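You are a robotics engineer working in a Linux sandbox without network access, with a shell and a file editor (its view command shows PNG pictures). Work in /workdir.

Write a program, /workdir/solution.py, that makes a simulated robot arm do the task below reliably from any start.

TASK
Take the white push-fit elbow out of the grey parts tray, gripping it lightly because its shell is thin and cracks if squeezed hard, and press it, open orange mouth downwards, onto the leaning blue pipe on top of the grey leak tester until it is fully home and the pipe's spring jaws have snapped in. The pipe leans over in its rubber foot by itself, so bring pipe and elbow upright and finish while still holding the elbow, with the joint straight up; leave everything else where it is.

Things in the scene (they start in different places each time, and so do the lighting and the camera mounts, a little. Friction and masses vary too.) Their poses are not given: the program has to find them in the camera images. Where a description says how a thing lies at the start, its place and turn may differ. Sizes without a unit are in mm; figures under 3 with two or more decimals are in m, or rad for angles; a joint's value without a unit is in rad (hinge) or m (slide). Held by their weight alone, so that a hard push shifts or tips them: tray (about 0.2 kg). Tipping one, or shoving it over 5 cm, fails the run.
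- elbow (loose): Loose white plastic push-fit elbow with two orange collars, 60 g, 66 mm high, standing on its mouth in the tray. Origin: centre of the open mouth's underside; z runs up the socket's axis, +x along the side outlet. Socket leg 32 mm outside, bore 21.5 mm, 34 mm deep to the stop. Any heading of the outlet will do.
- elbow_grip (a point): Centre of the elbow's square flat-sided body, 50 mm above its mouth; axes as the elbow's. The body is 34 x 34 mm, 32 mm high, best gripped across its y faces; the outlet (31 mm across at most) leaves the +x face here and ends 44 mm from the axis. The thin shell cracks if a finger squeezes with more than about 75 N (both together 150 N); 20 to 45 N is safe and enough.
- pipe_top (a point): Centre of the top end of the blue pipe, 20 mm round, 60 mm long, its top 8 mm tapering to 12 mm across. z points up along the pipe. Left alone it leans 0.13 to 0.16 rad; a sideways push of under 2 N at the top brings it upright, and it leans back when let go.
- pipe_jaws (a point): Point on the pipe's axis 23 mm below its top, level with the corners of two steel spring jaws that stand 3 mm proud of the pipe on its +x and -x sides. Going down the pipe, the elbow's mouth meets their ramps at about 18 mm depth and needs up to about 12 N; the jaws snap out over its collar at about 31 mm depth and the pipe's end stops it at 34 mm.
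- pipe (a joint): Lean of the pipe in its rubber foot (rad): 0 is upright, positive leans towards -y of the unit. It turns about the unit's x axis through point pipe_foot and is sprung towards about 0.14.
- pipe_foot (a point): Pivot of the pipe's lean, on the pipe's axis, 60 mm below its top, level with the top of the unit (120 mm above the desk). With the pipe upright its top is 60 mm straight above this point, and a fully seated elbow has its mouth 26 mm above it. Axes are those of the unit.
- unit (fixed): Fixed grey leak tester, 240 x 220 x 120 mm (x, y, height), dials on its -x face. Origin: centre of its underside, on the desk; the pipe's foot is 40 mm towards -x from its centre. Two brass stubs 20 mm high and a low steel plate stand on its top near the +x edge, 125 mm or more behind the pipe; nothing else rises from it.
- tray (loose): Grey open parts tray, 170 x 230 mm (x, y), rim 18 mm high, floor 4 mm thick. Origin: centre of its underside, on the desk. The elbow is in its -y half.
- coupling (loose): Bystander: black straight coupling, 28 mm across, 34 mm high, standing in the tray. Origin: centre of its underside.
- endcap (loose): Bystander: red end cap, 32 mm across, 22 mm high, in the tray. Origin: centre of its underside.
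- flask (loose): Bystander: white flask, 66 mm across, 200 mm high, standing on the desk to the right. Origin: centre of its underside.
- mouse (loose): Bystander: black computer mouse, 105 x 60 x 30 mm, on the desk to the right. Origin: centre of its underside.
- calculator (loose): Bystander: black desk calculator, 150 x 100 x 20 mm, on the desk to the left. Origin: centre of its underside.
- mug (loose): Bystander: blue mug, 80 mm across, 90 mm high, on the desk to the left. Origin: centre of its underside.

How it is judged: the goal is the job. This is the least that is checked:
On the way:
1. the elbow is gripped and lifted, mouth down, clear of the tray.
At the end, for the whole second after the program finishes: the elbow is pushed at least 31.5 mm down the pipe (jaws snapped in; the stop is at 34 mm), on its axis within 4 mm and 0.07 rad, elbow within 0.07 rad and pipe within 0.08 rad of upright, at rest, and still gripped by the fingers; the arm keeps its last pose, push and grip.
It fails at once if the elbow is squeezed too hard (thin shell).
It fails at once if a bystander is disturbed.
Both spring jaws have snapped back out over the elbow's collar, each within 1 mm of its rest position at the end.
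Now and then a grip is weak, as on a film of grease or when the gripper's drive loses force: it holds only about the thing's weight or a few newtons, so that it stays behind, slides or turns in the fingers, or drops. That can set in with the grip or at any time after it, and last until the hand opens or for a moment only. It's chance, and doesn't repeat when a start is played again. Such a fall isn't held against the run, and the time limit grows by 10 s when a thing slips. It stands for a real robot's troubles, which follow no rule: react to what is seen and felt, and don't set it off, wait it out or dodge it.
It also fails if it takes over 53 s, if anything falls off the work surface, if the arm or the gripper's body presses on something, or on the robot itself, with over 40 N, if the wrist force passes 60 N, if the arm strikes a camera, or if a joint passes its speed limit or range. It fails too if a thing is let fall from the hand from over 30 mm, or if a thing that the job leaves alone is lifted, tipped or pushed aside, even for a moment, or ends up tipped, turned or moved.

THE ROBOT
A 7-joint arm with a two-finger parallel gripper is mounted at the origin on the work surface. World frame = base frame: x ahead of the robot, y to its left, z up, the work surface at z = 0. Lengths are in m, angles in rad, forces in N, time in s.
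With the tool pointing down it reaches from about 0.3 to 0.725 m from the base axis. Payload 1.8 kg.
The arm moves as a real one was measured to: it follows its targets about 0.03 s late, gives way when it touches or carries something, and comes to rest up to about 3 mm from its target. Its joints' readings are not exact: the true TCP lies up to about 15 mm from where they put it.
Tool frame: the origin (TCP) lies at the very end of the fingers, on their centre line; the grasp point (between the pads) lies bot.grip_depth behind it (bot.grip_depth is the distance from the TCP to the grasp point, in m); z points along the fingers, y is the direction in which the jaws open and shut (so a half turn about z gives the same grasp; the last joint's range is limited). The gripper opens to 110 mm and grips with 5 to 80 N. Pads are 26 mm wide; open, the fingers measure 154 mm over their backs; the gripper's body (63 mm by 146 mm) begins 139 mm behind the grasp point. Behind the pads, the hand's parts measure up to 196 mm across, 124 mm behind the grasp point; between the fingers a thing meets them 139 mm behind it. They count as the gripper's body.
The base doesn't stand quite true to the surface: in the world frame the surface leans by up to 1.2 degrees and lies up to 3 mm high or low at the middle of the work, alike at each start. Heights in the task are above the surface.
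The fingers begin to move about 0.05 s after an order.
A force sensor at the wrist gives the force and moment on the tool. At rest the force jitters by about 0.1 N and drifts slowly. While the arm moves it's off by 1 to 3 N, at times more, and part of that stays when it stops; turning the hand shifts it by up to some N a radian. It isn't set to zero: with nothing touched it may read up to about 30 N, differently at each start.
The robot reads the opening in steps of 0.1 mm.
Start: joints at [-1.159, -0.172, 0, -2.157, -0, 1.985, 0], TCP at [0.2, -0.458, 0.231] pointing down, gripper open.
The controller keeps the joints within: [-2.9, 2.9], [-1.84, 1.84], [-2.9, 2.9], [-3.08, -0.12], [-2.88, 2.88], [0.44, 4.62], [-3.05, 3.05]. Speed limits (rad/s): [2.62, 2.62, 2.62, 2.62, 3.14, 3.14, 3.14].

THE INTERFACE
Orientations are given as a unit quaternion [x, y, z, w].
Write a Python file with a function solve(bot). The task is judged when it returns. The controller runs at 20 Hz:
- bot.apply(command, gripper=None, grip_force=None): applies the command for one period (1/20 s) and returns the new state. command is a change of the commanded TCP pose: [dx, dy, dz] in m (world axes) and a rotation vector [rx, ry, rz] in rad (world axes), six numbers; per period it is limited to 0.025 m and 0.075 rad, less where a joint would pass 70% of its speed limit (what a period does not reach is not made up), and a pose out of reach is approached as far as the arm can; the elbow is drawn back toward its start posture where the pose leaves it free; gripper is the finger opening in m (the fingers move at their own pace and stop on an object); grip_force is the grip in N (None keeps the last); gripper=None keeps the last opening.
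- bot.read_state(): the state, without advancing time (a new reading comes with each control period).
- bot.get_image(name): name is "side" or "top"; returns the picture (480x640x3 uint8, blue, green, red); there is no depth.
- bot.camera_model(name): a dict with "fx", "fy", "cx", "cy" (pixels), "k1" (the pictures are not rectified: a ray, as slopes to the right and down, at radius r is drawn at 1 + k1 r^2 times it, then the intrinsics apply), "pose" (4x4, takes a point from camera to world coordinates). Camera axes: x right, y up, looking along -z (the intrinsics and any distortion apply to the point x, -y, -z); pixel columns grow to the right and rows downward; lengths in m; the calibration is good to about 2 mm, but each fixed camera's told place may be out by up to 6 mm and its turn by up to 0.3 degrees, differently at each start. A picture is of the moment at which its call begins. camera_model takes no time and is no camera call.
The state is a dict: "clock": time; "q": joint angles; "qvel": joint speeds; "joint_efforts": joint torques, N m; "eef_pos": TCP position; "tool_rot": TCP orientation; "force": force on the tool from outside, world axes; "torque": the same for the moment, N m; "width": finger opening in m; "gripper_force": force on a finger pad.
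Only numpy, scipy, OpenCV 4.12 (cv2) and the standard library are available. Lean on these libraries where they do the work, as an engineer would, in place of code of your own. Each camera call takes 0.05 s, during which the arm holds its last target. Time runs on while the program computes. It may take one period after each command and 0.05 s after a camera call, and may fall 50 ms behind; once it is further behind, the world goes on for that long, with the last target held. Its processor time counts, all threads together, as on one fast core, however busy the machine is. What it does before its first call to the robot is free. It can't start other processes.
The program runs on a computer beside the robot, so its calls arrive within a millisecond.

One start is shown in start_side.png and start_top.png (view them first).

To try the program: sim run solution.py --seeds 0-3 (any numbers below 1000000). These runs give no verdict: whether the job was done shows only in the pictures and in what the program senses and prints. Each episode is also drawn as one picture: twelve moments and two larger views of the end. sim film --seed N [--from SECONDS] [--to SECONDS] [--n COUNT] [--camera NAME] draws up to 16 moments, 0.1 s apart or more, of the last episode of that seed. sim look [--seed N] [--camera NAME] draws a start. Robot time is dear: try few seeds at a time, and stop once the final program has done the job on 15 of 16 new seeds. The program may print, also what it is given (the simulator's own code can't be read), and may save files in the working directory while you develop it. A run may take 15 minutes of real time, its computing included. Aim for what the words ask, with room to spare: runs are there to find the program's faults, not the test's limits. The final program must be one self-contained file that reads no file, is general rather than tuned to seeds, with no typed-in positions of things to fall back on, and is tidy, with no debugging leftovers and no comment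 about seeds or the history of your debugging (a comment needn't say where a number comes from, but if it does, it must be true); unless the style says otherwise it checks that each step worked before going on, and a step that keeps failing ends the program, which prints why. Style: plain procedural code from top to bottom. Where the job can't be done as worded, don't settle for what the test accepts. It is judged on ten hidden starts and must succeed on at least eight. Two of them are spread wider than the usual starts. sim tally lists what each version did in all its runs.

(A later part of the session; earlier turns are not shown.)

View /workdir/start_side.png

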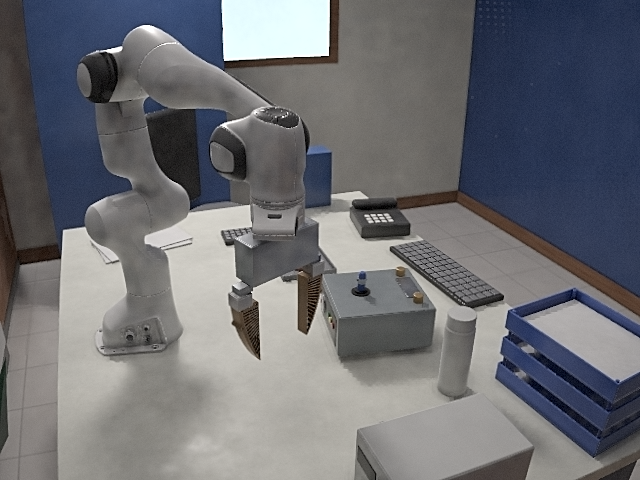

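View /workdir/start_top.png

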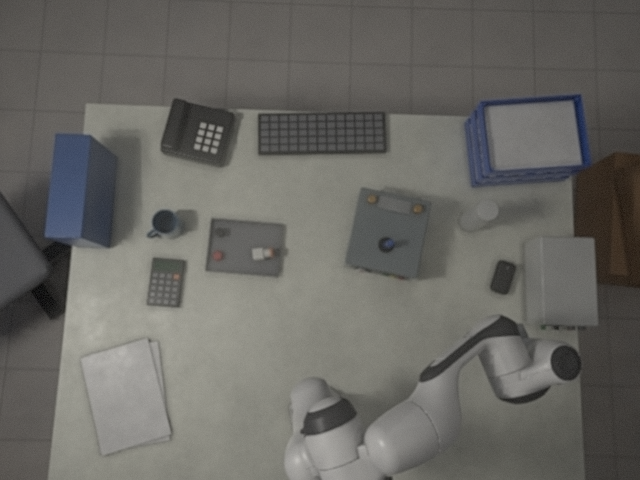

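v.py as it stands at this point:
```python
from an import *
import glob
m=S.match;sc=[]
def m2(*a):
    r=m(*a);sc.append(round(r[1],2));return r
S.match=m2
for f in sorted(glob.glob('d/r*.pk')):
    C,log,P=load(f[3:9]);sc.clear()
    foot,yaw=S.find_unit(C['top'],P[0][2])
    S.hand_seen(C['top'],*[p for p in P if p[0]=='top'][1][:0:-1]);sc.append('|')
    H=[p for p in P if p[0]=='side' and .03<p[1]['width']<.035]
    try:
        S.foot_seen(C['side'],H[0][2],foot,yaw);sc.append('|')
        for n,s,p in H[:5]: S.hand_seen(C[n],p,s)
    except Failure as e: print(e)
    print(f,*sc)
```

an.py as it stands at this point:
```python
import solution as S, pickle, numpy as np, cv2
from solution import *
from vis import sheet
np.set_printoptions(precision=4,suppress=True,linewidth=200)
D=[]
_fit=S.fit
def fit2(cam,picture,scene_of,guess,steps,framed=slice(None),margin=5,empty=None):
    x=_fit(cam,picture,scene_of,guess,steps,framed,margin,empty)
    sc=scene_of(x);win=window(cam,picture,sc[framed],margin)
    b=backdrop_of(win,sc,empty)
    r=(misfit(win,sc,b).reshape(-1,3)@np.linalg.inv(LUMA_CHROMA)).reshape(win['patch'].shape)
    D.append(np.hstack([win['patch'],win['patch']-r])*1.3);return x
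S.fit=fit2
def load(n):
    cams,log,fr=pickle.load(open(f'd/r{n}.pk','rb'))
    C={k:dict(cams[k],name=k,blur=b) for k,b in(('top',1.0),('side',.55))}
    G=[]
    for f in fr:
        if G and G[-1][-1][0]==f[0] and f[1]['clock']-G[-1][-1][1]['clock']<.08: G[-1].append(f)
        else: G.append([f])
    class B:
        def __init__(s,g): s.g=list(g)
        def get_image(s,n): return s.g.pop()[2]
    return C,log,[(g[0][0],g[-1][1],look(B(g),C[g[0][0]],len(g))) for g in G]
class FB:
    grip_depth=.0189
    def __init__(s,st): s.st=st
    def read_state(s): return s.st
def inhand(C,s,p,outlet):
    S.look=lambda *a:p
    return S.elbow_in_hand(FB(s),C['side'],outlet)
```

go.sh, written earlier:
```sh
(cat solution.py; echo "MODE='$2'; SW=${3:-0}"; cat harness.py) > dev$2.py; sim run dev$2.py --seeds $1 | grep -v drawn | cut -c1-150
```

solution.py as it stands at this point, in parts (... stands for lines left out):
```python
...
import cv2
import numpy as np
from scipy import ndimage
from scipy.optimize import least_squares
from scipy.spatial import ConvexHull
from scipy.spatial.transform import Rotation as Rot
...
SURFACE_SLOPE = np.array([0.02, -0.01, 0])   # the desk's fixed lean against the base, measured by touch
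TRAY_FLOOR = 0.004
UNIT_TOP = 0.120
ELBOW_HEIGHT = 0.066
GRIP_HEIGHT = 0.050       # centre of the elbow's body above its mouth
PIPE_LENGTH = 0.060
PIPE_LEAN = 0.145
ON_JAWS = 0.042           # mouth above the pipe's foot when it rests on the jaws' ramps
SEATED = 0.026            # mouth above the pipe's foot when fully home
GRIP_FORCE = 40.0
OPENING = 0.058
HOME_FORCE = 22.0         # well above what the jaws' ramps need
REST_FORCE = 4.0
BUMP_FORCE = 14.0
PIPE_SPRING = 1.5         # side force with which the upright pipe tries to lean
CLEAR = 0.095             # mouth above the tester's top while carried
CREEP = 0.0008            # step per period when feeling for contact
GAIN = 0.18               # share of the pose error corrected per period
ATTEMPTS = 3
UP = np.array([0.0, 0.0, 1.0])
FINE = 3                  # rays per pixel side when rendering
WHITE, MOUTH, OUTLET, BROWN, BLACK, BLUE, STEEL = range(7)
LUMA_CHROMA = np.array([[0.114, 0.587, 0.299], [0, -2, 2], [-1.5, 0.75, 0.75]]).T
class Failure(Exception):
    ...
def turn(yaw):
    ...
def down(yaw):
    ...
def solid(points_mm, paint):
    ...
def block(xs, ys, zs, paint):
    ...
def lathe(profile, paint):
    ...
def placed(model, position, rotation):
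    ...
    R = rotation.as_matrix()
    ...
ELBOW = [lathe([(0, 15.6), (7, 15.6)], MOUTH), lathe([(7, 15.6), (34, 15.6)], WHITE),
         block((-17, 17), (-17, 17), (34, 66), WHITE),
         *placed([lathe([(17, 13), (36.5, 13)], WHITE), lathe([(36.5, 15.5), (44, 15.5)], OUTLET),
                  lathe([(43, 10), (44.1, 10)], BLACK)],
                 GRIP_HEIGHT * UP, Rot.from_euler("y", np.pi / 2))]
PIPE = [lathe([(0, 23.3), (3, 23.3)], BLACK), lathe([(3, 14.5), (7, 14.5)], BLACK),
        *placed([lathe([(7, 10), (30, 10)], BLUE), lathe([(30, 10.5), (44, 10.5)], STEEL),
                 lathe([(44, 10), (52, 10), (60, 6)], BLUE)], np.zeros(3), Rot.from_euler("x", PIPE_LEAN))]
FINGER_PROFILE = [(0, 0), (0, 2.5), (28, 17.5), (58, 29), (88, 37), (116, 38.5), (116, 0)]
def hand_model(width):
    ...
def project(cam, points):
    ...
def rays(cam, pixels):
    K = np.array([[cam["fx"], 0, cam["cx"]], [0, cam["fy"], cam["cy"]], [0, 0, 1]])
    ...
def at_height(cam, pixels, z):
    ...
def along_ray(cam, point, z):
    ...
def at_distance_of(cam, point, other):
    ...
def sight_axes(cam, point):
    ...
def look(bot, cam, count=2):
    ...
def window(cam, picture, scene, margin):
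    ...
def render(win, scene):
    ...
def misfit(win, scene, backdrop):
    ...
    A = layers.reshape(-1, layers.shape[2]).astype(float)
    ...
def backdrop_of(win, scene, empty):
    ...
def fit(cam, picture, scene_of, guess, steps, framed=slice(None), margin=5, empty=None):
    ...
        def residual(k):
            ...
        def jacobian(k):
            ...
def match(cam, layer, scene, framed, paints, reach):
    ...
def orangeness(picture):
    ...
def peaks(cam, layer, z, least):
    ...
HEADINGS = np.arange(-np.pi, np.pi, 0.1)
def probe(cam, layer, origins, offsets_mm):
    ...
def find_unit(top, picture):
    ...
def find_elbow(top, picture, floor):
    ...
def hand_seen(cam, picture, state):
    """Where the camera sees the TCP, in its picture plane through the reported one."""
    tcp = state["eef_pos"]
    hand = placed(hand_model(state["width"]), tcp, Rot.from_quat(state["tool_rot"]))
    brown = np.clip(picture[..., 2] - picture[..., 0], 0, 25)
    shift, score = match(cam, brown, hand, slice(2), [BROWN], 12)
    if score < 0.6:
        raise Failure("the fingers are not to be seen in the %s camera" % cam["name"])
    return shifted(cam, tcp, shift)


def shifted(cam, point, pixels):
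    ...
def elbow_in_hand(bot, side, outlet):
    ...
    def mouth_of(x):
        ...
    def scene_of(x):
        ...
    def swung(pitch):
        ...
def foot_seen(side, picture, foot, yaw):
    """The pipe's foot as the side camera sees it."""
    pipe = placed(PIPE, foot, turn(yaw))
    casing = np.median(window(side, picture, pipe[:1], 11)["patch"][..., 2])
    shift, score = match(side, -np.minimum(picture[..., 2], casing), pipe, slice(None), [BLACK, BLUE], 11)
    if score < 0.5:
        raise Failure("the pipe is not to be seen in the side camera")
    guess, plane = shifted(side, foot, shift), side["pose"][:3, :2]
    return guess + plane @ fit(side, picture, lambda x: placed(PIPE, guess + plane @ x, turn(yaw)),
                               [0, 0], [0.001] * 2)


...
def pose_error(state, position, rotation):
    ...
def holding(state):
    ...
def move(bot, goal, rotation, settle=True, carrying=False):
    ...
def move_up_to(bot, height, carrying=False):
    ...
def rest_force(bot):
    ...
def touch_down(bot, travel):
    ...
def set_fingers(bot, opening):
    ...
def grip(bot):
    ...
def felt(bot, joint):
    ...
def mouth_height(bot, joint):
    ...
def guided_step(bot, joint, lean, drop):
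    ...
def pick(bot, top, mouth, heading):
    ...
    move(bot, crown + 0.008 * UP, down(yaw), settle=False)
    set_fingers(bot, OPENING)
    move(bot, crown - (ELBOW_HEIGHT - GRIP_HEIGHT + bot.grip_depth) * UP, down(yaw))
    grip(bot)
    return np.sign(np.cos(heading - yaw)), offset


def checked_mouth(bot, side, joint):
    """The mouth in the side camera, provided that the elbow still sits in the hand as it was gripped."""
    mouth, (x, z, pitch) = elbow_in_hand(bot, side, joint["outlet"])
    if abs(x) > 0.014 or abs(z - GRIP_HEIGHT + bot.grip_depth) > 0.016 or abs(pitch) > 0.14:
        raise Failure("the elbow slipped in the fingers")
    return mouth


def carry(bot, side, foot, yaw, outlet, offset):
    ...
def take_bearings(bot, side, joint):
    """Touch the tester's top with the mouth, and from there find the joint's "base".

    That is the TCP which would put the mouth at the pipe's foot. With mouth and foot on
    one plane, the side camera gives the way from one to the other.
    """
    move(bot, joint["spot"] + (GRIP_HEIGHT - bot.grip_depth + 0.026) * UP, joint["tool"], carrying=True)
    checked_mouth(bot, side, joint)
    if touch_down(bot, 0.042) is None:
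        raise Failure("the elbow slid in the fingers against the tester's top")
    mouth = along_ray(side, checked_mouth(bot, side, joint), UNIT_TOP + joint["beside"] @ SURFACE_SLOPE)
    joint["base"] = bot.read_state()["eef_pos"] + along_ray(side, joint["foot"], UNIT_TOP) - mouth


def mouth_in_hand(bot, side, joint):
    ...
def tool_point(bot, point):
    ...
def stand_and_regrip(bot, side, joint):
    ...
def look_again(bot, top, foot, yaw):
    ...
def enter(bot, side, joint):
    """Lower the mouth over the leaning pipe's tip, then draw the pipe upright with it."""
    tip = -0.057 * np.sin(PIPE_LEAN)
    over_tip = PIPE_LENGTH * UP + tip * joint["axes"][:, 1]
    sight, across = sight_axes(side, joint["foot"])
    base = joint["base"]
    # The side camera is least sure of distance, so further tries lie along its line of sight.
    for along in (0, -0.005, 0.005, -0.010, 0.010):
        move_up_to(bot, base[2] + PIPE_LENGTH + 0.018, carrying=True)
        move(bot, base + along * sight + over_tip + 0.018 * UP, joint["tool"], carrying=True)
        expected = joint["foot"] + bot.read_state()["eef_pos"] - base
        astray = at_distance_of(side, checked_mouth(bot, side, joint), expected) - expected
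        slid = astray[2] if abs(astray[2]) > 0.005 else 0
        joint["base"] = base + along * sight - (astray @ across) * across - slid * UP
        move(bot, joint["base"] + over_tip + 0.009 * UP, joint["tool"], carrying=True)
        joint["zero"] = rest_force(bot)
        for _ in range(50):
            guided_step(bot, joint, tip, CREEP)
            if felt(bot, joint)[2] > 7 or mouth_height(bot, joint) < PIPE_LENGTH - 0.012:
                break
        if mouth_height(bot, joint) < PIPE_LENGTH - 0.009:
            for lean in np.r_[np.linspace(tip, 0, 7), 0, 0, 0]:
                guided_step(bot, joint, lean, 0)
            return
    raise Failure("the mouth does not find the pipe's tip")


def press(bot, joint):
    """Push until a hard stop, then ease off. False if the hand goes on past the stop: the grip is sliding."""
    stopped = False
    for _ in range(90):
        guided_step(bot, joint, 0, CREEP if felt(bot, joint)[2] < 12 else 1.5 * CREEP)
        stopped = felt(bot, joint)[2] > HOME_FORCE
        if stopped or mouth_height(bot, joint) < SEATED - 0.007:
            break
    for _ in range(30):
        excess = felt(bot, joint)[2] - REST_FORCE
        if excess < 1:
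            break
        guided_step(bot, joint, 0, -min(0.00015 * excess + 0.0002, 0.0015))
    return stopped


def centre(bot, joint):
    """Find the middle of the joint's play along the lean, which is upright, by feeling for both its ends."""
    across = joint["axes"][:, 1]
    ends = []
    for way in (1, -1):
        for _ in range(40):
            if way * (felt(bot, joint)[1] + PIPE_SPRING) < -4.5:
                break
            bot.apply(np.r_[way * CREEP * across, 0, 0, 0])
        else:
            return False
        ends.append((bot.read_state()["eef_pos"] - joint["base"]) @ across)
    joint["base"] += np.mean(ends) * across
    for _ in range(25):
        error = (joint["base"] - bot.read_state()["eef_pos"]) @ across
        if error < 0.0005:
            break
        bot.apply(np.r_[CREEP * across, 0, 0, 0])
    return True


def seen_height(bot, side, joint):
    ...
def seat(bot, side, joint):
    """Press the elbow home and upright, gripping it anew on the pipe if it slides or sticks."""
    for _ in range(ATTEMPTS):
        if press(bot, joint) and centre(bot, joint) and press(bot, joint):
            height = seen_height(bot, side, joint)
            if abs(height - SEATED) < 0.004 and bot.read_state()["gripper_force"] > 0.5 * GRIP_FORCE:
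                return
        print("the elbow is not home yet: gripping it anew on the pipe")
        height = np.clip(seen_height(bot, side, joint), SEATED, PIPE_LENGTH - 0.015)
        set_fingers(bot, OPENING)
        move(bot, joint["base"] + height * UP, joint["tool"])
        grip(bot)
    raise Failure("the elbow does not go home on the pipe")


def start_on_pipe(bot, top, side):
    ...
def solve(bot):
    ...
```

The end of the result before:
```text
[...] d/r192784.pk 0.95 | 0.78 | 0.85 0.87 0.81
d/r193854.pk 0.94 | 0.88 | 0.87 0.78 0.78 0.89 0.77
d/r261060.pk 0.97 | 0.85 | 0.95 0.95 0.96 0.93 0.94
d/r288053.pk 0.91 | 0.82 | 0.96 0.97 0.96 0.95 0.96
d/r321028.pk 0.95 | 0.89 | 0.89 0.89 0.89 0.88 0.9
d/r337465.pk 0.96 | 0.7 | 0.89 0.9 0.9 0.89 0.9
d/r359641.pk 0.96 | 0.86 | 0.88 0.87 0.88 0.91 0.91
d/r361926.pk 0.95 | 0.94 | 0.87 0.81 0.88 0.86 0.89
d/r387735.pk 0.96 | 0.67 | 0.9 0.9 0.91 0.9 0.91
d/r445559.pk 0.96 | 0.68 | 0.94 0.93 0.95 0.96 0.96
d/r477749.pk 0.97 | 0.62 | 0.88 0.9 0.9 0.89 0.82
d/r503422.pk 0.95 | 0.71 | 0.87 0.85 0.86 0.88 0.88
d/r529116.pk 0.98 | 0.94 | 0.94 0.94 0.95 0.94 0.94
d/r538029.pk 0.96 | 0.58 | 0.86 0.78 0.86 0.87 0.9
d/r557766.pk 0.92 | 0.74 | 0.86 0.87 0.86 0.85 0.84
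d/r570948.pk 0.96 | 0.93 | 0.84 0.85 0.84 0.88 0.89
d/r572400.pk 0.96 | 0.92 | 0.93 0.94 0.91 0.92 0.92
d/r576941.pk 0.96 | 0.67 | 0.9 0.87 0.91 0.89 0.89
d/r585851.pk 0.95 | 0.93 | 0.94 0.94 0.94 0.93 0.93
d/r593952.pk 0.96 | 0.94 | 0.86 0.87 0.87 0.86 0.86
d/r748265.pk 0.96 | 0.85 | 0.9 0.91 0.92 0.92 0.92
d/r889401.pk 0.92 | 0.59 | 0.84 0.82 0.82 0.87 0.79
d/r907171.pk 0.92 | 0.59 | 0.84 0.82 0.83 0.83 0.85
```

```bash
cd /workdir; sed -i 's/pipe, slice(None), \[BLACK, BLUE\], 11)/pipe, slice(2), [BLACK, BLUE], 11)/; s/^    if score < 0.6:/    if score < 0.5:/' solution.py; python3 v.py | cut -d'|' -f2 | tr '\n' ' '; python3 -m pyflakes solution.py 2>&1 | head; sh go.sh 21 touch; sh go.sh 100-107
```

```text
 0.95   0.97   0.93   0.86   0.92   0.94   0.93   0.96   0.93   0.89   0.97   0.97   0.96   0.97   0.96   0.94   0.95   0.92   0.95   0.93   0.96   0.95   0.96   0.96   0.89   0.92  seed 21: ran (40.78 s, 3.12 s of it while the program computed)
  peaks (forces smoothed over 0.04 s; joint_speed as a share of its limit): {'wrist_N': 22.82, 'joint_speed': 0.32}
  printed:
    LOG d/r572400.pk
       0.3 find_elbow (array([0.4716, 0.3858, 0.004 ]), np.float64(-1.7190770247467446))
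       17.2 elbow_in_hand [ 0.0032  0.0369 -0.0008]
       INJECT touch 17.2
    Attempt 1: the elbow slid in the fingers against the tester's top
       20.5 elbow_in_hand [0.0036 0.0122 0.0128]
       22.0 elbow_in_hand [-0.0069  0.0078 -0.1574]
       25.0 elbow_in_hand [0.0097 0.024  0.0167]
       27.5 elbow_in_hand [0.0105 0.0262 0.0317]
       27.5 take_bearings 
       30.0 elbow_in_hand [0.0108 0.0236 0.0207]
       35.3 press (np.True_, np.float64(25.7), array([ 1.1, -0.5,  4.7]), 'along', np.float64(-0.0), np.float64(-1.0))
       38.9 press (np.True_, np.float64(25.6), array([ 0.8, -0.9,  4.7]), 'along', np.float64(3.0), np.float64(-1.0))
       39.5 elbow_in_hand [0.0105 0.0225 0.0383]
       39.5 seen_height 27.2
    Done: the elbow is home on the pipe and held upright.
       weak periods 46
1 run
seed 100: ran (31.4 s, 1.2 s of it while the program computed)
  peaks (forces smoothed over 0.04 s; joint_speed as a share of its limit): {'wrist_N': 22.56, 'joint_speed': 0.34}
  printed:
    LOG d/r222426.pk
       0.3 find_elbow (array([0.622 , 0.2773, 0.004 ]), np.float64(2.016306902316002))
       17.5 elbow_in_hand [ 0.0024  0.0332 -0.0539]
       19.1 elbow_in_hand [ 0.0021  0.0325 -0.0427]
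       19.1 take_bearings 
       21.2 elbow_in_hand [ 0.0034  0.0316 -0.027 ]
       26.6 press (np.True_, np.float64(25.3), array([-1.6, -2.2,  4.8]), 'along', np.float64(0.0), np.float64(1.0))
       29.8 press (np.True_, np.float64(25.4), array([-2.2, -0.9,  4.4]), 'along', np.float64(-2.0), np.float64(1.0))
       30.1 elbow_in_hand [ 0.0021  0.0332 -0.0335]
       30.1 seen_height 26.2
    Done: the elbow is home on the pipe and held upright.
       weak periods 0
seed 101: ran (48.77 s, 1.82 s of it while the program computed)
  peaks (forces smoothed over 0.04 s; joint_speed as a share of its limit): {'wrist_N': 22.08, 'joint_speed': 0.47}
  printed:
    LOG d/r020764.pk
       0.3 find_elbow (array([ 0.4388, -0.2625,  0.004 ]), np.float64(-0.18336642608905432))
    Attempt 1: the elbow has left the fingers
       13.0 find_elbow (array([ 0.4398, -0.2609,  0.004 ]), np.float64(-0.16687307711731666))
       27.5 elbow_in_hand [-0.0004  0.0316 -0.0061]
       29.4 elbow_in_hand [0.0027 0.0299 0.0196]
       29.4 take_bearings 
       31.5 elbow_in_hand [-0.0011  0.0301 -0.017 ]
       34.7 elbow_in_hand [-0.0007  0.0299  0.003 ]
       38.2 elbow_in_hand [-0.0013  0.0296 -0.0154]
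       43.4 press (np.True_, np.float64(25.9), array([ 0.4, -0.4,  4.6]), 'along', np.float64(5.0), np.float64(1.0))
       47.1 press (np.True_, np.float64(25.8), array([-0.6, -0.8,  4.3]), 'along', np.float64(6.6), np.float64(1.0))
       47.4 elbow_in_hand [0.0014 0.0325 0.0205]
       47.4 seen_height 26.4
    Done: the elbow is home on the pipe and held upright.
       weak periods 9
seed 102: ran (31.07 s, 1.52 s of it while the program computed)
  peaks (forces smoothed over 0.04 s; joint_speed as a share of its limit): {'wrist_N': 21.91, 'joint_speed': 0.31}
  printed:
    LOG d/r255761.pk
       0.3 find_elbow (array([0.508 , 0.0837, 0.004 ]), np.float64(2.8072294995558504))
       16.4 elbow_in_hand [ 0.0004  0.0335 -0.0209]
       18.4 elbow_in_hand [-0.0006  0.034  -0.0598]
       18.4 take_bearings 
       20.8 elbow_in_hand [ 0.0008  0.0371 -0.0043]
       26.0 press (np.True_, np.float64(25.8), array([-0.1, -1.1,  4.3]), 'along', np.float64(-0.0), np.float64(-1.0))
       29.4 press (np.True_, np.float64(25.8), array([ 1. , -1.1,  4.5]), 'along', np.float64(-0.1), np.float64(-1.0))
       29.8 elbow_in_hand [0.0019 0.0365 0.019 ]
       29.8 seen_height 26.6
    Done: the elbow is home on the pipe and held upright.
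       weak periods 0
seed 103: ran (28.92 s, 1.27 s of it while the program computed)
  peaks (forces smoothed over 0.04 s; joint_speed as a share of its limit): {'wrist_N': 21.51, 'joint_speed': 0.29}
  printed:
    LOG d/r171122.pk
       0.3 find_elbow (array([ 0.5387, -0.308 ,  0.004 ]), np.float64(-0.9194115221231177))
       15.0 elbow_in_hand [ 0.0021  0.0336 -0.0099]
       17.0 elbow_in_hand [-0.0014  0.0356 -0.0613]
       17.0 take_bearings 
       19.1 elbow_in_hand [ 0.0003  0.0322 -0.0372]
       24.4 press (np.True_, np.float64(25.5), array([ 1.5, -3.5,  5. ]), 'along', np.float64(-3.0), np.float64(1.0))
       27.3 press (np.True_, np.float64(25.5), array([ 2.5, -0.7,  4.8]), 'along', np.float64(-5.0), np.float64(1.0))
       27.6 elbow_in_hand [ 0.0013  0.0317 -0.032 ]
       27.6 seen_height 26.3
    Done: the elbow is home on the pipe and held upright.
       weak periods 0
seed 104: ran (31.06 s, 1.26 s of it while the program computed)
  peaks (forces smoothed over 0.04 s; joint_speed as a share of its limit): {'wrist_N': 22.3, 'joint_speed': 0.29}
  printed:
    LOG d/r306486.pk
       0.3 find_elbow (array([0.4939, 0.1896, 0.004 ]), np.float64(-2.809311872527361))
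       16.4 elbow_in_hand [ 0.003   0.0318 -0.0159]
       18.2 elbow_in_hand [ 0.0024  0.0319 -0.0131]
       18.2 take_bearings 
       20.6 elbow_in_hand [ 0.0028  0.0297 -0.0112]
       25.8 press (np.True_, np.float64(25.9), array([-0.9, -0.4,  4.9]), 'along', np.float64(-0.0), np.float64(-1.0))
       29.4 press (np.True_, np.float64(25.9), array([-1.3, -1.1,  4.2]), 'along', np.float64(2.2), np.float64(-1.0))
       29.8 elbow_in_hand [0.0041 0.0313 0.0025]
       29.8 seen_height 26.8
    Done: the elbow is home on the pipe and held upright.
       weak periods 0
seed 105: ran (30.14 s, 1.14 s of it while the program computed)
  peaks (forces smoothed over 0.04 s; joint_speed as a share of its limit): {'wrist_N': 22.08, 'joint_speed': 0.32}
  printed:
    LOG d/r072923.pk
       0.2 find_elbow (array([0.4648, 0.165 , 0.004 ]), np.float64(1.4732494104783147))
       15.9 elbow_in_hand [ 0.0014  0.0379 -0.0246]
       17.7 elbow_in_hand [ 0.0019  0.0386 -0.0071]
       17.7 take_bearings 
       19.9 elbow_in_hand [ 0.0025  0.038  -0.0131]
       25.2 press (np.True_, np.float64(25.6), array([-0.4, -1.4,  4.7]), 'along', np.float64(0.0), np.float64(1.0))
       28.5 press (np.True_, np.float64(25.6), array([ 0.6, -0.9,  4.9]), 'along', np.float64(-0.3), np.float64(1.0))
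       28.8 elbow_in_hand [ 0.0019  0.0397 -0.0107]
       28.8 seen_height 26.4
    Done: the elbow is home on the pipe and held upright.
       weak periods 0
seed 106: ran (28.82 s, 1.02 s of it while the program computed)
  peaks (forces smoothed over 0.04 s; joint_speed as a share of its limit): {'wrist_N': 23.15, 'joint_speed': 0.26}
  printed:
    LOG d/r088823.pk
       0.3 find_elbow (array([ 0.599, -0.168,  0.004]), np.float64(-1.572096475930388))
       14.5 elbow_in_hand [0.0025 0.035  0.0409]
       16.2 elbow_in_hand [0.0031 0.0348 0.052 ]
       16.2 take_bearings 
       18.4 elbow_in_hand [ 0.      0.0347 -0.0184]
       23.8 press (np.True_, np.float64(25.4), array([-0.5, -1.5,  5. ]), 'along', np.float64(-0.7), np.float64(1.0))
       27.2 press (np.True_, np.float64(25.4), array([-0.5, -0.7,  4.8]), 'along', np.float64(-1.6), np.float64(1.0))
       27.5 elbow_in_hand [0.0017 0.0369 0.0157]
       27.5 seen_height 25.9
    Done: the elbow is home on the pipe and held upright.
       weak periods 0
seed 107: ran (31.64 s, 1.74 s of it while the program computed)
  peaks (forces smoothed over 0.04 s; joint_speed as a share of its limit): {'wrist_N': 21.94, 'joint_speed': 0.44}
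  printed:
    LOG d/r137949.pk
       0.2 find_elbow (array([0.4922, 0.1216, 0.004 ]), np.float64(-0.4822858468560872))
       17.2 elbow_in_hand [ 0.0015  0.0353 -0.0095]
       19.1 elbow_in_hand [ 0.0017  0.0362 -0.006 ]
       19.1 take_bearings 
       21.5 elbow_in_hand [ 0.0019  0.0371 -0.0127]
       26.7 press (np.True_, np.float64(25.7), array([-0.8, -2.9,  4.6]), 'along', np.float64(0.0), np.float64(1.0))
       29.9 press (np.True_, np.float64(25.8), array([-1.3, -1.3,  4.6]), 'along', np.float64(-1.1), np.float64(1.0))
       30.3 elbow_in_hand [-0.0008  0.0361 -0.0634]
       30.3 seen_height 24.2
    Done: the elbow is home on the pipe and held upright.
       weak periods 0
8 run
```

```bash
cd /workdir; cat > v.py <<'E'
from an import *
from multiprocessing import Pool
L=[('222426',1),('020764',1),('255761',-1),('171122',1),('306486',-1),('072923',1),('088823',1),('137949',1),('261060',1),('445559',1),('387735',1),('288053',-1),('748265',1),('907171',1),('557766',-1),('576941',1),('477749',1),('359641',1),('099820',-1),('593952',-1),('337465',1),('570948',1),('107640',-1),('585851',-1)]
def one(a):
    name,o=a;C,log,P=load(name);c=C['side']
    H=[p for p in P if p[0]=='side' and .03<p[1]['width']<.035];c['empty']=H[0][2]
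    foot,yaw=S.find_unit(C['top'],P[0][2]);f=S.foot_seen(c,H[0][2],foot,yaw)
    bz=H[2][1]['eef_pos'][2]-o*.055*turn(yaw).as_matrix()[:,0]@SURFACE_SLOPE;sg,ac=sight_axes(c,f);r=[];q=[]
    for n,s,p in H[1:4]+H[-1:]:
        m,_=inhand(C,s,p,o);h=s['eef_pos'][2]-bz
        b=s['eef_pos']+along_ray(c,f,.12)-along_ray(c,m,.12+h);e=H[-1][1]['eef_pos']-b;r.append(e@sg*1000);q.append(e@ac*1000)
    return [o,np.sign(foot[1])]+r+q
R=np.array(Pool(4).map(one,L));np.set_printoptions(precision=1)
for l,r in zip(L,R):print(l[0],r)
print(R.mean(0),R.std(0));E=R[:,2:5]
for w in([1,1,1],[1,0,1],[1,1,0],[0,1,1],[1,1,2]): e=E@w/sum(w);print(w,e.mean().round(1),e.std().round(1),np.abs(e).max().round(1))
E
OMP_NUM_THREADS=1 python3 v.py
```

```text
222426 [ 1.  -1.  -0.2 -1.9  1.9  1.5  1.9  2.1 -0.2  1.4]
020764 [ 1.   1.  -0.2  6.8  4.7  1.   1.  -1.8  1.  -0.4]
255761 [-1.  -1.   2.4  0.1 -0.4  1.   1.8  2.7  0.1 -0.9]
171122 [ 1.   1.   0.5 -4.8  1.4  2.2  0.5  2.6  1.8  2.2]
306486 [-1.  -1.   3.1  2.3  2.4  1.5  1.7  1.8  0.6 -0.1]
072923 [ 1.  -1.  -0.9 -0.2  2.3  1.   0.6  0.2 -0.2  0.2]
088823 [ 1.   1.  -1.  -1.5  0.8  0.8 -0.3 -0.4  1.   0. ]
137949 [ 1.  -1.  -1.2 -0.7 -0.9 -2.6 -0.4 -0.7 -0.6  1.3]
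261060 [ 1.   1.   0.3  0.1  4.4  0.  -1.2 -4.7  0.2 -1.1]
445559 [ 1.   1.   2.5  4.1  2.8 -1.6  0.9  2.1  0.3 -0.1]
387735 [1.  1.  2.8 1.4 3.5 5.  1.6 2.5 0.1 0.4]
288053 [-1.  -1.   2.3 -0.1  0.4 -0.3  0.7  3.3  0.2  0.5]
748265 [ 1.   1.   0.6 -0.2  4.   3.7 -0.3  1.   0.9 -0.6]
907171 [ 1.   1.   1.4 -0.9  4.6  4.2  0.1  2.4  0.3  0.3]
557766 [-1.  -1.  -0.7 -1.4 -3.5 -2.4 -0.3  0.4 -0.5 -0.7]
576941 [ 1.   1.  -1.2 -2.3  4.5  2.7 -0.1 -0.3 -0.7 -0.3]
477749 [ 1.   1.   0.  -1.9  0.6  2.6 -0.1  0.8  1.4 -0.5]
359641 [ 1.  -1.  -1.3 -2.4  0.8  0.8  1.6  0.5  0.7  0.4]
099820 [-1.   1.   5.2  2.6  3.6  4.5  1.9  0.8  0.6  0.6]
593952 [-1.  -1.   1.   0.7  0.8  0.5  0.6  0.5 -0.1  0.4]
337465 [ 1.   1.   4.3 -0.7  2.6  4.5  3.8  0.2  0.9  2. ]
570948 [ 1.  -1.  -2.  -1.9  1.1  0.2  0.5  0.3  0.1  0.8]
107640 [-1.  -1.   1.7  0.9 -1.5 -0.3  0.7  0.7  0.3 -0.3]
585851 [-1.  -1.   2.4  0.5  0.5  0.5  0.7  1.4 -0.1  0.5]
[ 0.3  0.   0.9 -0.1  1.7  1.3  0.7  0.8  0.3  0.2] [0.9 1.  1.9 2.3 2.1 2.  1.  1.7 0.6 0.8]
[1, 1, 1] 0.9 1.5 3.8
[1, 0, 1] 1.3 1.5 4.4
[1, 1, 0] 0.4 1.8 3.9
[0, 1, 1] 0.8 1.8 5.8
[1, 1, 2] 1.1 1.6 4.0
```

```bash
cd /workdir; python3 - <<'E'
s=open('solution.py').read()
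def R(a,b,n=1):
    global s
    assert a in s,a
    s=s.replace(a,b)
R('''    checked_mouth(bot, side, joint)
    if touch_down(bot, 0.042)''','''    before = checked_mouth(bot, side, joint) - bot.read_state()["eef_pos"]
    if touch_down(bot, 0.042)''')
R('''    mouth = along_ray(side, checked_mouth(bot, side, joint), UNIT_TOP + joint["beside"] @ SURFACE_SLOPE)
    joint["base"] = bot.read_state()["eef_pos"] + along_ray(side, joint["foot"], UNIT_TOP) - mouth
''','''    mouth, tcp = checked_mouth(bot, side, joint), bot.read_state()["eef_pos"]
    if abs((tcp + before - mouth)[2]) < SLID:
        mouth = (tcp + before + mouth) / 2
    mouth = along_ray(side, mouth, UNIT_TOP + joint["beside"] @ SURFACE_SLOPE)
    joint["base"] = tcp + along_ray(side, joint["foot"], UNIT_TOP) - mouth
''')
R('''        astray = at_distance_of(side, checked_mouth(bot, side, joint), expected) - expected
        slid = astray[2] if abs(astray[2]) > 0.005 else 0
        joint["base"] = base + along * sight - (astray @ across) * across - slid * UP
''','''        mouth = checked_mouth(bot, side, joint)
        astray = at_distance_of(side, mouth, expected) - expected
        if abs(astray[2]) < SLID:
            # It has not slid, so this is a third reading of the distance, to be averaged in.
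            farther = (along_ray(side, mouth, expected[2]) - expected) @ sight
            astray = (astray @ across) * across + farther / 3 * sight
        joint["base"] = base + along * sight - astray
''')
R("(0, -0.005, 0.005, -0.010, 0.010)","(0, 0.006, -0.006, 0.012, -0.012)")
R("CREEP = 0.0008 ","SLID = 0.0045             # a change in the mouth's seen height beyond this is a slip, not noise\nCREEP = 0.0008 ")
R("REST_FORCE = 4.0\nBUMP_FORCE = 14.0\n","REST_FORCE = 4.0          # the push kept on the seated elbow\nBUMP_FORCE = 14.0         # a free move stops at this\n")
R('''    """Push until a hard stop, then ease off. False if the hand goes on past the stop: the grip is sliding."""''','''    """Push until a hard stop, then ease off. False if the hand goes on past it: the grip is sliding."""''')
R('print("the elbow is not home yet','print("The elbow is not home yet')
R('''    """Find the middle of the joint's play along the lean, which is upright, by feeling for both its ends."""''','''    """Feel for both ends of the joint's play along the lean and go to the middle, which is upright."""''')
open('solution.py','w').write(s)
E
awk 'length>116' solution.py; sed -n '1,420p' solution.py
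```

```text
    guesses = [swung(0)] + ([hint] if np.linalg.norm(mouth_of(hint) - mouth_of(swung(0))) > 0.008 or hint[4] else [])
"""Pick the push-fit elbow out of the tray and press it onto the leak tester's pipe.

Cameras and joint readings are each out by more than the socket forgives, so every
approach is relative: the hand and its target are located in the same camera, and
heights are found by touch. Things are located by fitting rendered shape models.
Models are written in mm; everything else is in m, rad and N.
"""
import cv2
import numpy as np
from scipy import ndimage
from scipy.optimize import least_squares
from scipy.spatial import ConvexHull
from scipy.spatial.transform import Rotation as Rot

cv2.setNumThreads(1)

SURFACE_SLOPE = np.array([0.02, -0.01, 0])   # the desk's fixed lean against the base, measured by touch
TRAY_FLOOR = 0.004
UNIT_TOP = 0.120
ELBOW_HEIGHT = 0.066
GRIP_HEIGHT = 0.050       # centre of the elbow's body above its mouth
PIPE_LENGTH = 0.060
PIPE_LEAN = 0.145
ON_JAWS = 0.042           # mouth above the pipe's foot when it rests on the jaws' ramps
SEATED = 0.026            # mouth above the pipe's foot when fully home
GRIP_FORCE = 40.0
OPENING = 0.058
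HOME_FORCE = 22.0         # well above what the jaws' ramps need
REST_FORCE = 4.0          # the push kept on the seated elbow
BUMP_FORCE = 14.0         # a free move stops at this
PIPE_SPRING = 1.5         # side force with which the upright pipe tries to lean
CLEAR = 0.095             # mouth above the tester's top while carried
SLID = 0.0045             # a change in the mouth's seen height beyond this is a slip, not noise
CREEP = 0.0008            # step per period when feeling for contact
GAIN = 0.18               # share of the pose error corrected per period
ATTEMPTS = 3
UP = np.array([0.0, 0.0, 1.0])
FINE = 3                  # rays per pixel side when rendering
WHITE, MOUTH, OUTLET, BROWN, BLACK, BLUE, STEEL = range(7)
LUMA_CHROMA = np.array([[0.114, 0.587, 0.299], [0, -2, 2], [-1.5, 0.75, 0.75]]).T


class Failure(Exception):
    """A step that did not work."""


# ---------------------------------------------------------------- shape models

def turn(yaw):
    return Rot.from_euler("z", yaw)


def down(yaw):
    """Tool pointing down, its x axis at the given heading."""
    return turn(yaw) * Rot.from_euler("x", np.pi)


def solid(points_mm, paint):
    """A convex part: its corners, its face planes and its paint."""
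    points = np.asarray(points_mm, float) / 1000
    return points, np.unique(ConvexHull(points).equations.round(7), axis=0), paint


def block(xs, ys, zs, paint):
    return solid([[x, y, z] for x in xs for y in ys for z in zs], paint)


def lathe(profile, paint):
    """A part turned about z from (height, radius) pairs."""
    angles = np.linspace(0, 2 * np.pi, 18, endpoint=False)
    return solid([[r * np.cos(a), r * np.sin(a), z] for z, r in profile for a in angles], paint)


def placed(model, position, rotation):
    parts = []
    R = rotation.as_matrix()
    for points, planes, paint in model:
        normals = planes[:, :3] @ R.T
        parts.append((points @ R.T + position, np.c_[normals, planes[:, 3] - normals @ position], paint))
    return parts


ELBOW = [lathe([(0, 15.6), (7, 15.6)], MOUTH), lathe([(7, 15.6), (34, 15.6)], WHITE),
         block((-17, 17), (-17, 17), (34, 66), WHITE),
         *placed([lathe([(17, 13), (36.5, 13)], WHITE), lathe([(36.5, 15.5), (44, 15.5)], OUTLET),
                  lathe([(43, 10), (44.1, 10)], BLACK)],
                 GRIP_HEIGHT * UP, Rot.from_euler("y", np.pi / 2))]
PIPE = [lathe([(0, 23.3), (3, 23.3)], BLACK), lathe([(3, 14.5), (7, 14.5)], BLACK),
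        *placed([lathe([(7, 10), (30, 10)], BLUE), lathe([(30, 10.5), (44, 10.5)], STEEL),
                 lathe([(44, 10), (52, 10), (60, 6)], BLUE)], np.zeros(3), Rot.from_euler("x", PIPE_LEAN))]
FINGER_PROFILE = [(0, 0), (0, 2.5), (28, 17.5), (58, 29), (88, 37), (116, 38.5), (116, 0)]


def hand_model(width):
    """Fingers and gripper body in the tool frame."""
    fingers = [solid([[x, side * (500 * width + y), -z] for z, y in FINGER_PROFILE for x in (-13, 13)], BROWN)
               for side in (-1, 1)]
    mounts = [block((-14, 14), side * (500 * width + np.array([9, 42])), (-150, -116), STEEL) for side in (-1, 1)]
    return fingers + mounts + [block((-32, 32), (-73, 73), (-240, -158), STEEL)]


# ---------------------------------------------------------------- cameras and model fitting

def project(cam, points):
    p = (np.asarray(points) - cam["pose"][:3, 3]) @ cam["pose"][:3, :3]
    slopes = p[..., :2] * [1, -1] / -p[..., 2:]
    slopes = slopes * (1 + cam["k1"] * (slopes ** 2).sum(-1, keepdims=True))
    return slopes * [cam["fx"], cam["fy"]] + [cam["cx"], cam["cy"]]


def rays(cam, pixels):
    K = np.array([[cam["fx"], 0, cam["cx"]], [0, cam["fy"], cam["cy"]], [0, 0, 1]])
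    pixels = np.asarray(pixels, float)
    slopes = cv2.undistortPoints(pixels.reshape(-1, 1, 2), K, np.array([cam["k1"], 0, 0, 0]))[:, 0]
    directions = np.c_[slopes * [1, -1], -np.ones(len(slopes))] @ cam["pose"][:3, :3].T
    return directions.reshape(pixels.shape[:-1] + (3,))


def at_height(cam, pixels, z):
    eye, direction = cam["pose"][:3, 3], rays(cam, pixels)
    return eye + direction * (z - eye[2]) / direction[..., 2:]


def along_ray(cam, point, z):
    """The point at height z that the camera sees in the same place as the given one."""
    return at_height(cam, project(cam, point), z)


def at_distance_of(cam, point, other):
    """The point on the same ray that lies, in plan, as far from the camera as the other."""
    eye = cam["pose"][:3, 3]
    return eye + (point - eye) * np.linalg.norm((other - eye)[:2]) / np.linalg.norm((point - eye)[:2])


def sight_axes(cam, point):
    """Level unit vectors along and across the camera's line of sight to a point."""
    sight = (point - cam["pose"][:3, 3]) * [1, 1, 0]
    sight /= np.linalg.norm(sight)
    return sight, np.cross(UP, sight)


def look(bot, cam, count=2):
    """An averaged picture, scaled so that the desk is a neutral grey."""
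    picture = np.mean([bot.get_image(cam["name"]) for _ in range(count)], 0, dtype=np.float32)
    grey = np.median(picture[200:400:4, 160:480:4].reshape(-1, 3), 0)
    return cv2.GaussianBlur(np.minimum(picture * 130 / grey, 255), (0, 0), 0.6)


def window(cam, picture, scene, margin):
    """The patch of the picture around a scene, with the rays through it."""
    pixels = project(cam, np.vstack([part[0] for part in scene]))
    lo = np.maximum(pixels.min(0).astype(int) - margin, 0)
    hi = np.minimum(pixels.max(0).astype(int) + margin + 2, picture.shape[1::-1])
    u, v = [(np.arange(a * FINE, b * FINE) + 0.5) / FINE - 0.5 for a, b in zip(lo, hi)]
    area = np.s_[lo[1]:hi[1], lo[0]:hi[0]]
    return {"cam": cam, "lo": lo, "area": area, "patch": picture[area],
            "rays": rays(cam, np.stack(np.meshgrid(u, v), -1)).astype(np.float32)}


def render(win, scene):
    """Ray-cast a scene into four layers per paint: its cover, and its cover times the normal."""
    cam, grid = win["cam"], win["rays"]
    paints = sorted({part[2] for part in scene})
    nearness = np.zeros(grid.shape[:2], np.float32)
    layers = np.zeros(grid.shape[:2] + (len(paints), 4), np.float32)
    for points, planes, paint in scene:
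        box = (project(cam, points) - win["lo"] + 0.5) * FINE
        (u0, v0), (u1, v1) = np.maximum([box.min(0), box.max(0) + 2], 0).astype(int)
        area = np.s_[v0:v1, u0:u1]
        outside = planes @ cam["pose"][:, 3]
        front = outside > 0
        crossing = np.tensordot((-planes[:, :3] / outside[:, None]).astype(np.float32), grid[area], (1, 2))
        entry = crossing[front].min(0)
        hit = (entry > crossing[~front].max(0)) & (entry > nearness[area])
        nearness[area][hit] = entry[hit]
        faces = np.zeros((front.sum(), len(paints), 4), np.float32)
        faces[:, paints.index(paint)] = np.c_[np.ones(len(faces)), planes[front, :3]]
        layers[area][hit] = faces[crossing[front][:, hit].argmin(0)]
    layers = cv2.resize(layers.reshape(grid.shape[:2] + (-1,)), win["patch"].shape[1::-1],
                        interpolation=cv2.INTER_AREA)
    return cv2.GaussianBlur(layers, (0, 0), cam["blur"])


def misfit(win, scene, backdrop):
    """What is left of the patch after drawing the scene in its best-fitting colours and shading."""
    layers = render(win, scene)
    A = layers.reshape(-1, layers.shape[2]).astype(float)
    b = (win["patch"] - backdrop * (1 - layers[..., ::4].sum(2, keepdims=True))).reshape(-1, 3)
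    colours = np.linalg.solve(A.T @ A + np.diag(np.resize([0.01, 0.5, 0.5, 0.5], A.shape[1])), A.T @ b)
    left = ((b - A @ colours) @ LUMA_CHROMA).reshape(backdrop.shape)
    left[..., 1:] = cv2.GaussianBlur(left[..., 1:], (0, 0), 1.0)   # the cameras record colour coarsely
    return left.ravel()


def backdrop_of(win, scene, empty):
    """What lies behind the scene: the empty picture, if any, blended into the patch's own surroundings."""
    cover = render(win, scene)[..., ::4].sum(2)
    hole = cv2.dilate(np.uint8(cover > 0.15), cv2.getStructuringElement(cv2.MORPH_ELLIPSE, (5, 5)))
    known = 128 if empty is None else empty[win["area"]]
    change = np.uint8(np.clip(win["patch"] - known + 128.5, 0, 255))
    return cv2.inpaint(change, hole, 2, cv2.INPAINT_NS).astype(np.float32) + known - 128


def fit(cam, picture, scene_of, guess, steps, framed=slice(None), margin=5, empty=None):
    """Refine the parameters of scene_of until it looks like the picture around its framed parts."""
    x, steps = np.array(guess, float), np.array(steps)
    for _ in range(2):
        win = window(cam, picture, scene_of(x)[framed], margin)
        backdrop = backdrop_of(win, scene_of(x), empty)

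        def residual(k):
            return misfit(win, scene_of(x + k * steps), backdrop)

        def jacobian(k):
            return np.transpose([residual(k + e) - residual(k - e) for e in np.eye(len(k))]) / 2

        x = x + steps * least_squares(residual, np.zeros(len(x)), jacobian, loss="soft_l1", f_scale=15,
                                      x_scale=4, max_nfev=6, xtol=0.02, ftol=1e-3).x
    return x


def match(cam, layer, scene, framed, paints, reach):
    """Slide the scene's given paints over a picture layer: the best pixel shift and its score."""
    win = window(cam, layer, scene[framed], 3)
    lo = np.maximum(win["lo"] - reach, 0)
    hi = win["lo"] + win["patch"].shape[::-1] + reach
    chosen = np.isin(sorted({part[2] for part in scene}), paints)
    template = render(win, scene)[..., ::4][..., chosen].sum(2)
    scores = cv2.matchTemplate(np.float32(layer[lo[1]:hi[1], lo[0]:hi[0]]), template, cv2.TM_CCOEFF_NORMED)
    scores = ndimage.zoom(scores, (np.array(scores.shape) * 5 - 4) / scores.shape)
    _, best, _, at = cv2.minMaxLoc(scores)
    return np.array(at) / 5 + lo - win["lo"], best


def orangeness(picture):
    """High on the collars; nil on grey and blue things, and on the brown fingers and the brass."""
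    blue, green, red = cv2.split(picture)
    return np.clip(red - green - np.maximum(green - blue, 0), 0, 20)


def peaks(cam, layer, z, least):
    """Local maxima of a picture layer, as points at height z in front of the robot."""
    v, u = np.nonzero((layer == cv2.dilate(layer, np.ones((7, 7), np.uint8))) & (layer > least))
    points = at_height(cam, np.c_[u, v], z) if len(u) else np.empty((0, 3))
    return points[(np.hypot(points[:, 0], points[:, 1]) < 0.85) & (points[:, 0] > 0.2)]


HEADINGS = np.arange(-np.pi, np.pi, 0.1)


def probe(cam, layer, origins, offsets_mm):
    """Values of a layer at offsets from each origin at each heading: [origin, heading, offset]."""
    offsets = np.einsum("hij,nj->hni", turn(HEADINGS).as_matrix(), np.array(offsets_mm) / 1000)
    uv = project(cam, origins[:, None, None] + offsets)
    return ndimage.map_coordinates(layer, [uv[..., 1], uv[..., 0]], order=1, mode="nearest")


# ---------------------------------------------------------------- finding things

def find_unit(top, picture):
    """The pipe's foot and the unit's heading, from the blue pipe and the two brass stubs."""
    blue, green, red = cv2.split(cv2.GaussianBlur(picture, (0, 0), 1.0))
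    brass = np.minimum(red, green) - blue
    stubs_mm = np.array([[125, 70, -20], [125, -70, -20]])
    tips = peaks(top, blue - red, UNIT_TOP + 0.04, 8)
    score = probe(top, cv2.dilate(brass, np.ones((5, 5), np.uint8)), tips, stubs_mm).min(2)
    score *= probe(top, blue - red, tips, [[0, 0, 0]])[..., 0]
    if score.size == 0 or score.max() < 100:
        raise Failure("the leak tester and its pipe are not to be seen")
    tip, heading = np.unravel_index(score.argmax(), score.shape)
    stubs = []
    for u, v in project(top, tips[tip] + turn(HEADINGS[heading]).apply(stubs_mm / 1000)).round().astype(int):
        spot = brass[v - 9:v + 10, u - 9:u + 10]
        row, column = ndimage.center_of_mass(np.maximum(spot - 0.4 * spot.max(), 0))
        stubs.append(at_height(top, [u - 9 + column, v - 9 + row], UNIT_TOP + 0.018))
    across = stubs[0] - stubs[1]
    yaw = np.arctan2(-across[0], across[1])
    guess = np.mean(stubs, 0) - turn(yaw).apply([0.125, 0, 0])
    xy = fit(top, picture, lambda x: placed(PIPE, np.r_[x, UNIT_TOP], turn(yaw)), guess[:2], [0.001] * 2)
    return np.r_[xy, UNIT_TOP], yaw


def find_elbow(top, picture, floor):
    """Mouth and outlet heading of the elbow standing at the given height: an orange collar on a white body."""
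    blue, green, red = cv2.split(cv2.GaussianBlur(picture, (0, 0), 0.5))
    collars = peaks(top, red - green, floor + 0.058, 8)
    inside = probe(top, green, collars, [[-16, 0, 4], [-40, 0, 8], [-48, -8, 8], [-48, 8, 8],
                                         [-32, -8, 8], [-32, 8, 8]])
    around = probe(top, green, collars, [[-70, 0, 8], [-66, 22, 8], [-66, -22, 8], [-40, 29, 8],
                                         [-40, -29, 8], [-14, 25, 0], [-14, -25, 0]])
    score = (inside.min(2) + inside.mean(2)) / 2 - np.sort(around, 2)[..., :4].mean(2)
    # Brass is yellower than a collar and the end cap is redder.
    wrong_colour = 6 * np.maximum(2 * green - blue - red, 0) + 3 * np.maximum(red - green - 35, 0)
    score -= probe(top, wrong_colour, collars, [[0, 0, 0]])[..., 0]
    if score.size == 0 or score.max() < 28:
        raise Failure("no standing elbow is to be seen")
    collar, heading = np.unravel_index(score.argmax(), score.shape)
    axis = collars[collar] - turn(HEADINGS[heading]).apply([0.04, 0, 0])
    x = fit(top, picture, lambda x: placed(ELBOW, np.r_[x[:2], floor], turn(x[2])),
            [*axis[:2], HEADINGS[heading]], [0.001, 0.001, 0.04])
    return np.r_[x[:2], floor], x[2]


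def hand_seen(cam, picture, state):
    """Where the camera sees the TCP, in its picture plane through the reported one."""
    tcp = state["eef_pos"]
    hand = placed(hand_model(state["width"]), tcp, Rot.from_quat(state["tool_rot"]))
    brown = np.clip(picture[..., 2] - picture[..., 0], 0, 25)
    shift, score = match(cam, brown, hand, slice(2), [BROWN], 12)
    if score < 0.5:
        raise Failure("the fingers are not to be seen in the %s camera" % cam["name"])
    return shifted(cam, tcp, shift)


def shifted(cam, point, pixels):
    """The point moved in the picture plane by so many pixels."""
    eye, axes = cam["pose"][:3, 3], cam["pose"][:3, :3]
    return eye + rays(cam, project(cam, point) + pixels) * ((eye - point) @ axes[:, 2])


def elbow_in_hand(bot, side, outlet):
    """The held elbow's mouth as the side camera sees it, and its (x, z, pitch) in the tool frame."""
    picture, state = look(bot, side), bot.read_state()
    tool = Rot.from_quat(state["tool_rot"])
    tcp = hand_seen(side, picture, state)
    fingers = hand_model(0.034)[:2]
    upright = Rot.from_euler("x" if outlet > 0 else "y", np.pi)

    def mouth_of(x):
        return tcp + side["pose"][:3, :2] @ x[:2] + tool.apply([x[2], 0, x[3]])

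    def scene_of(x):
        return (placed(ELBOW, mouth_of(x), tool * Rot.from_euler("y", x[4]) * upright)
                + placed(fingers, tcp + side["pose"][:3, :2] @ x[:2], tool))

    def swung(pitch):
        return np.array([0, 0, GRIP_HEIGHT * np.sin(pitch), GRIP_HEIGHT * np.cos(pitch) - bot.grip_depth, pitch])

    # Fit from the pose as gripped and from wherever the two collars suggest; keep what explains the picture best.
    collars = np.maximum(orangeness(picture) - cv2.dilate(orangeness(side["empty"]), None), 0)
    per_metre = (project(side, tcp + tool.apply([[0.01, 0, 0], [0, 0, 0.01]])) - project(side, tcp)) / 0.01
    hints = []
    for pitch in np.arange(-4, 5) * 0.2:
        shift, score = match(side, collars, scene_of(swung(pitch)), slice(len(ELBOW)), [MOUTH, OUTLET], 10)
        hints.append((score, swung(pitch) + np.r_[0, 0, np.linalg.solve(per_metre.T, shift), 0]))
    score, hint = max(hints, key=lambda h: h[0])
    if score < 0.4:
        raise Failure("the elbow is not to be seen in the hand")
    guesses = [swung(0)] + ([hint] if np.linalg.norm(mouth_of(hint) - mouth_of(swung(0))) > 0.008 or hint[4] else [])
    fits = [fit(side, picture, scene_of, guess, [0.001] * 4 + [0.03], slice(len(ELBOW)), 7, side["empty"])
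            for guess in guesses]
    win = window(side, picture, [part for x in fits for part in scene_of(x)[:len(ELBOW)]], 7)
    costs = [np.abs(misfit(win, scene_of(x), side["empty"][win["area"]])).sum() for x in fits]
    x = fits[np.argmin(costs)]
    return mouth_of(x), x[2:]


def foot_seen(side, picture, foot, yaw):
    """The pipe's foot as the side camera sees it."""
    pipe = placed(PIPE, foot, turn(yaw))
    casing = np.median(window(side, picture, pipe[:1], 11)["patch"][..., 2])
    shift, score = match(side, -np.minimum(picture[..., 2], casing), pipe, slice(2), [BLACK, BLUE], 11)
    if score < 0.5:
        raise Failure("the pipe is not to be seen in the side camera")
    guess, plane = shifted(side, foot, shift), side["pose"][:3, :2]
    return guess + plane @ fit(side, picture, lambda x: placed(PIPE, guess + plane @ x, turn(yaw)),
                               [0, 0], [0.001] * 2)


# ---------------------------------------------------------------- moving and feeling

def pose_error(state, position, rotation):
    return np.r_[position - state["eef_pos"], (rotation * Rot.from_quat(state["tool_rot"]).inv()).as_rotvec()]


def holding(state):
    return 0.028 < state["width"] < 0.0355


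def move(bot, goal, rotation, settle=True, carrying=False):
    """A smooth straight move, corrected on the way by the measured pose. It backs off if it meets anything."""
    state = bot.read_state()
    start, start_rotation, start_force = state["eef_pos"], Rot.from_quat(state["tool_rot"]), state["force"]
    way = pose_error(state, goal, rotation)
    length, angle = np.linalg.norm(way[:3]), np.linalg.norm(way[3:])
    steps = int(max(length * 100, angle * 26, np.cbrt(length + 0.3 * angle) * 42, 4))
    t = np.minimum(np.arange(steps + 41) / steps, 1)
    share = t ** 3 * (10 - 15 * t + 6 * t ** 2)
    for step in range(steps + 40):
        due = way * share[max(step - 1, 0)]
        lag = pose_error(state, start + due[:3], Rot.from_rotvec(due[3:]) * start_rotation)
        miss = np.linalg.norm(lag[:3]) + 0.1 * np.linalg.norm(lag[3:])
        if step >= steps and not settle and miss < 0.005:
            return
        last = state["eef_pos"]
        state = bot.apply((share[step + 1] - share[step]) * way + (GAIN if step >= steps else GAIN / 2) * lag)
        speed = np.linalg.norm(state["eef_pos"] - last)
        if step > steps and miss < 0.0008 + 0.0001 * (step - steps) and speed < 0.0004:
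            return
        if carrying and not holding(state):
            raise Failure("the elbow has left the fingers")
        if (start_force - state["force"]) @ way[:3] > BUMP_FORCE * length:
            for _ in range(3):
                bot.apply(np.r_[-0.005 * way[:3] / length, 0, 0, 0])
            raise Failure("the hand bumped into something")
    raise Failure("the arm cannot reach %s" % np.round(goal, 3))


def move_up_to(bot, height, carrying=False):
    state = bot.read_state()
    goal = np.r_[state["eef_pos"][:2], max(height, state["eef_pos"][2])]
    move(bot, goal, Rot.from_quat(state["tool_rot"]), False, carrying)


def rest_force(bot):
    return np.mean([bot.apply(np.zeros(6))["force"] for _ in range(4)][1:], 0)


def touch_down(bot, travel):
    """Lower the hand until it feels something. Returns the TCP there, or None if nothing is met."""
```

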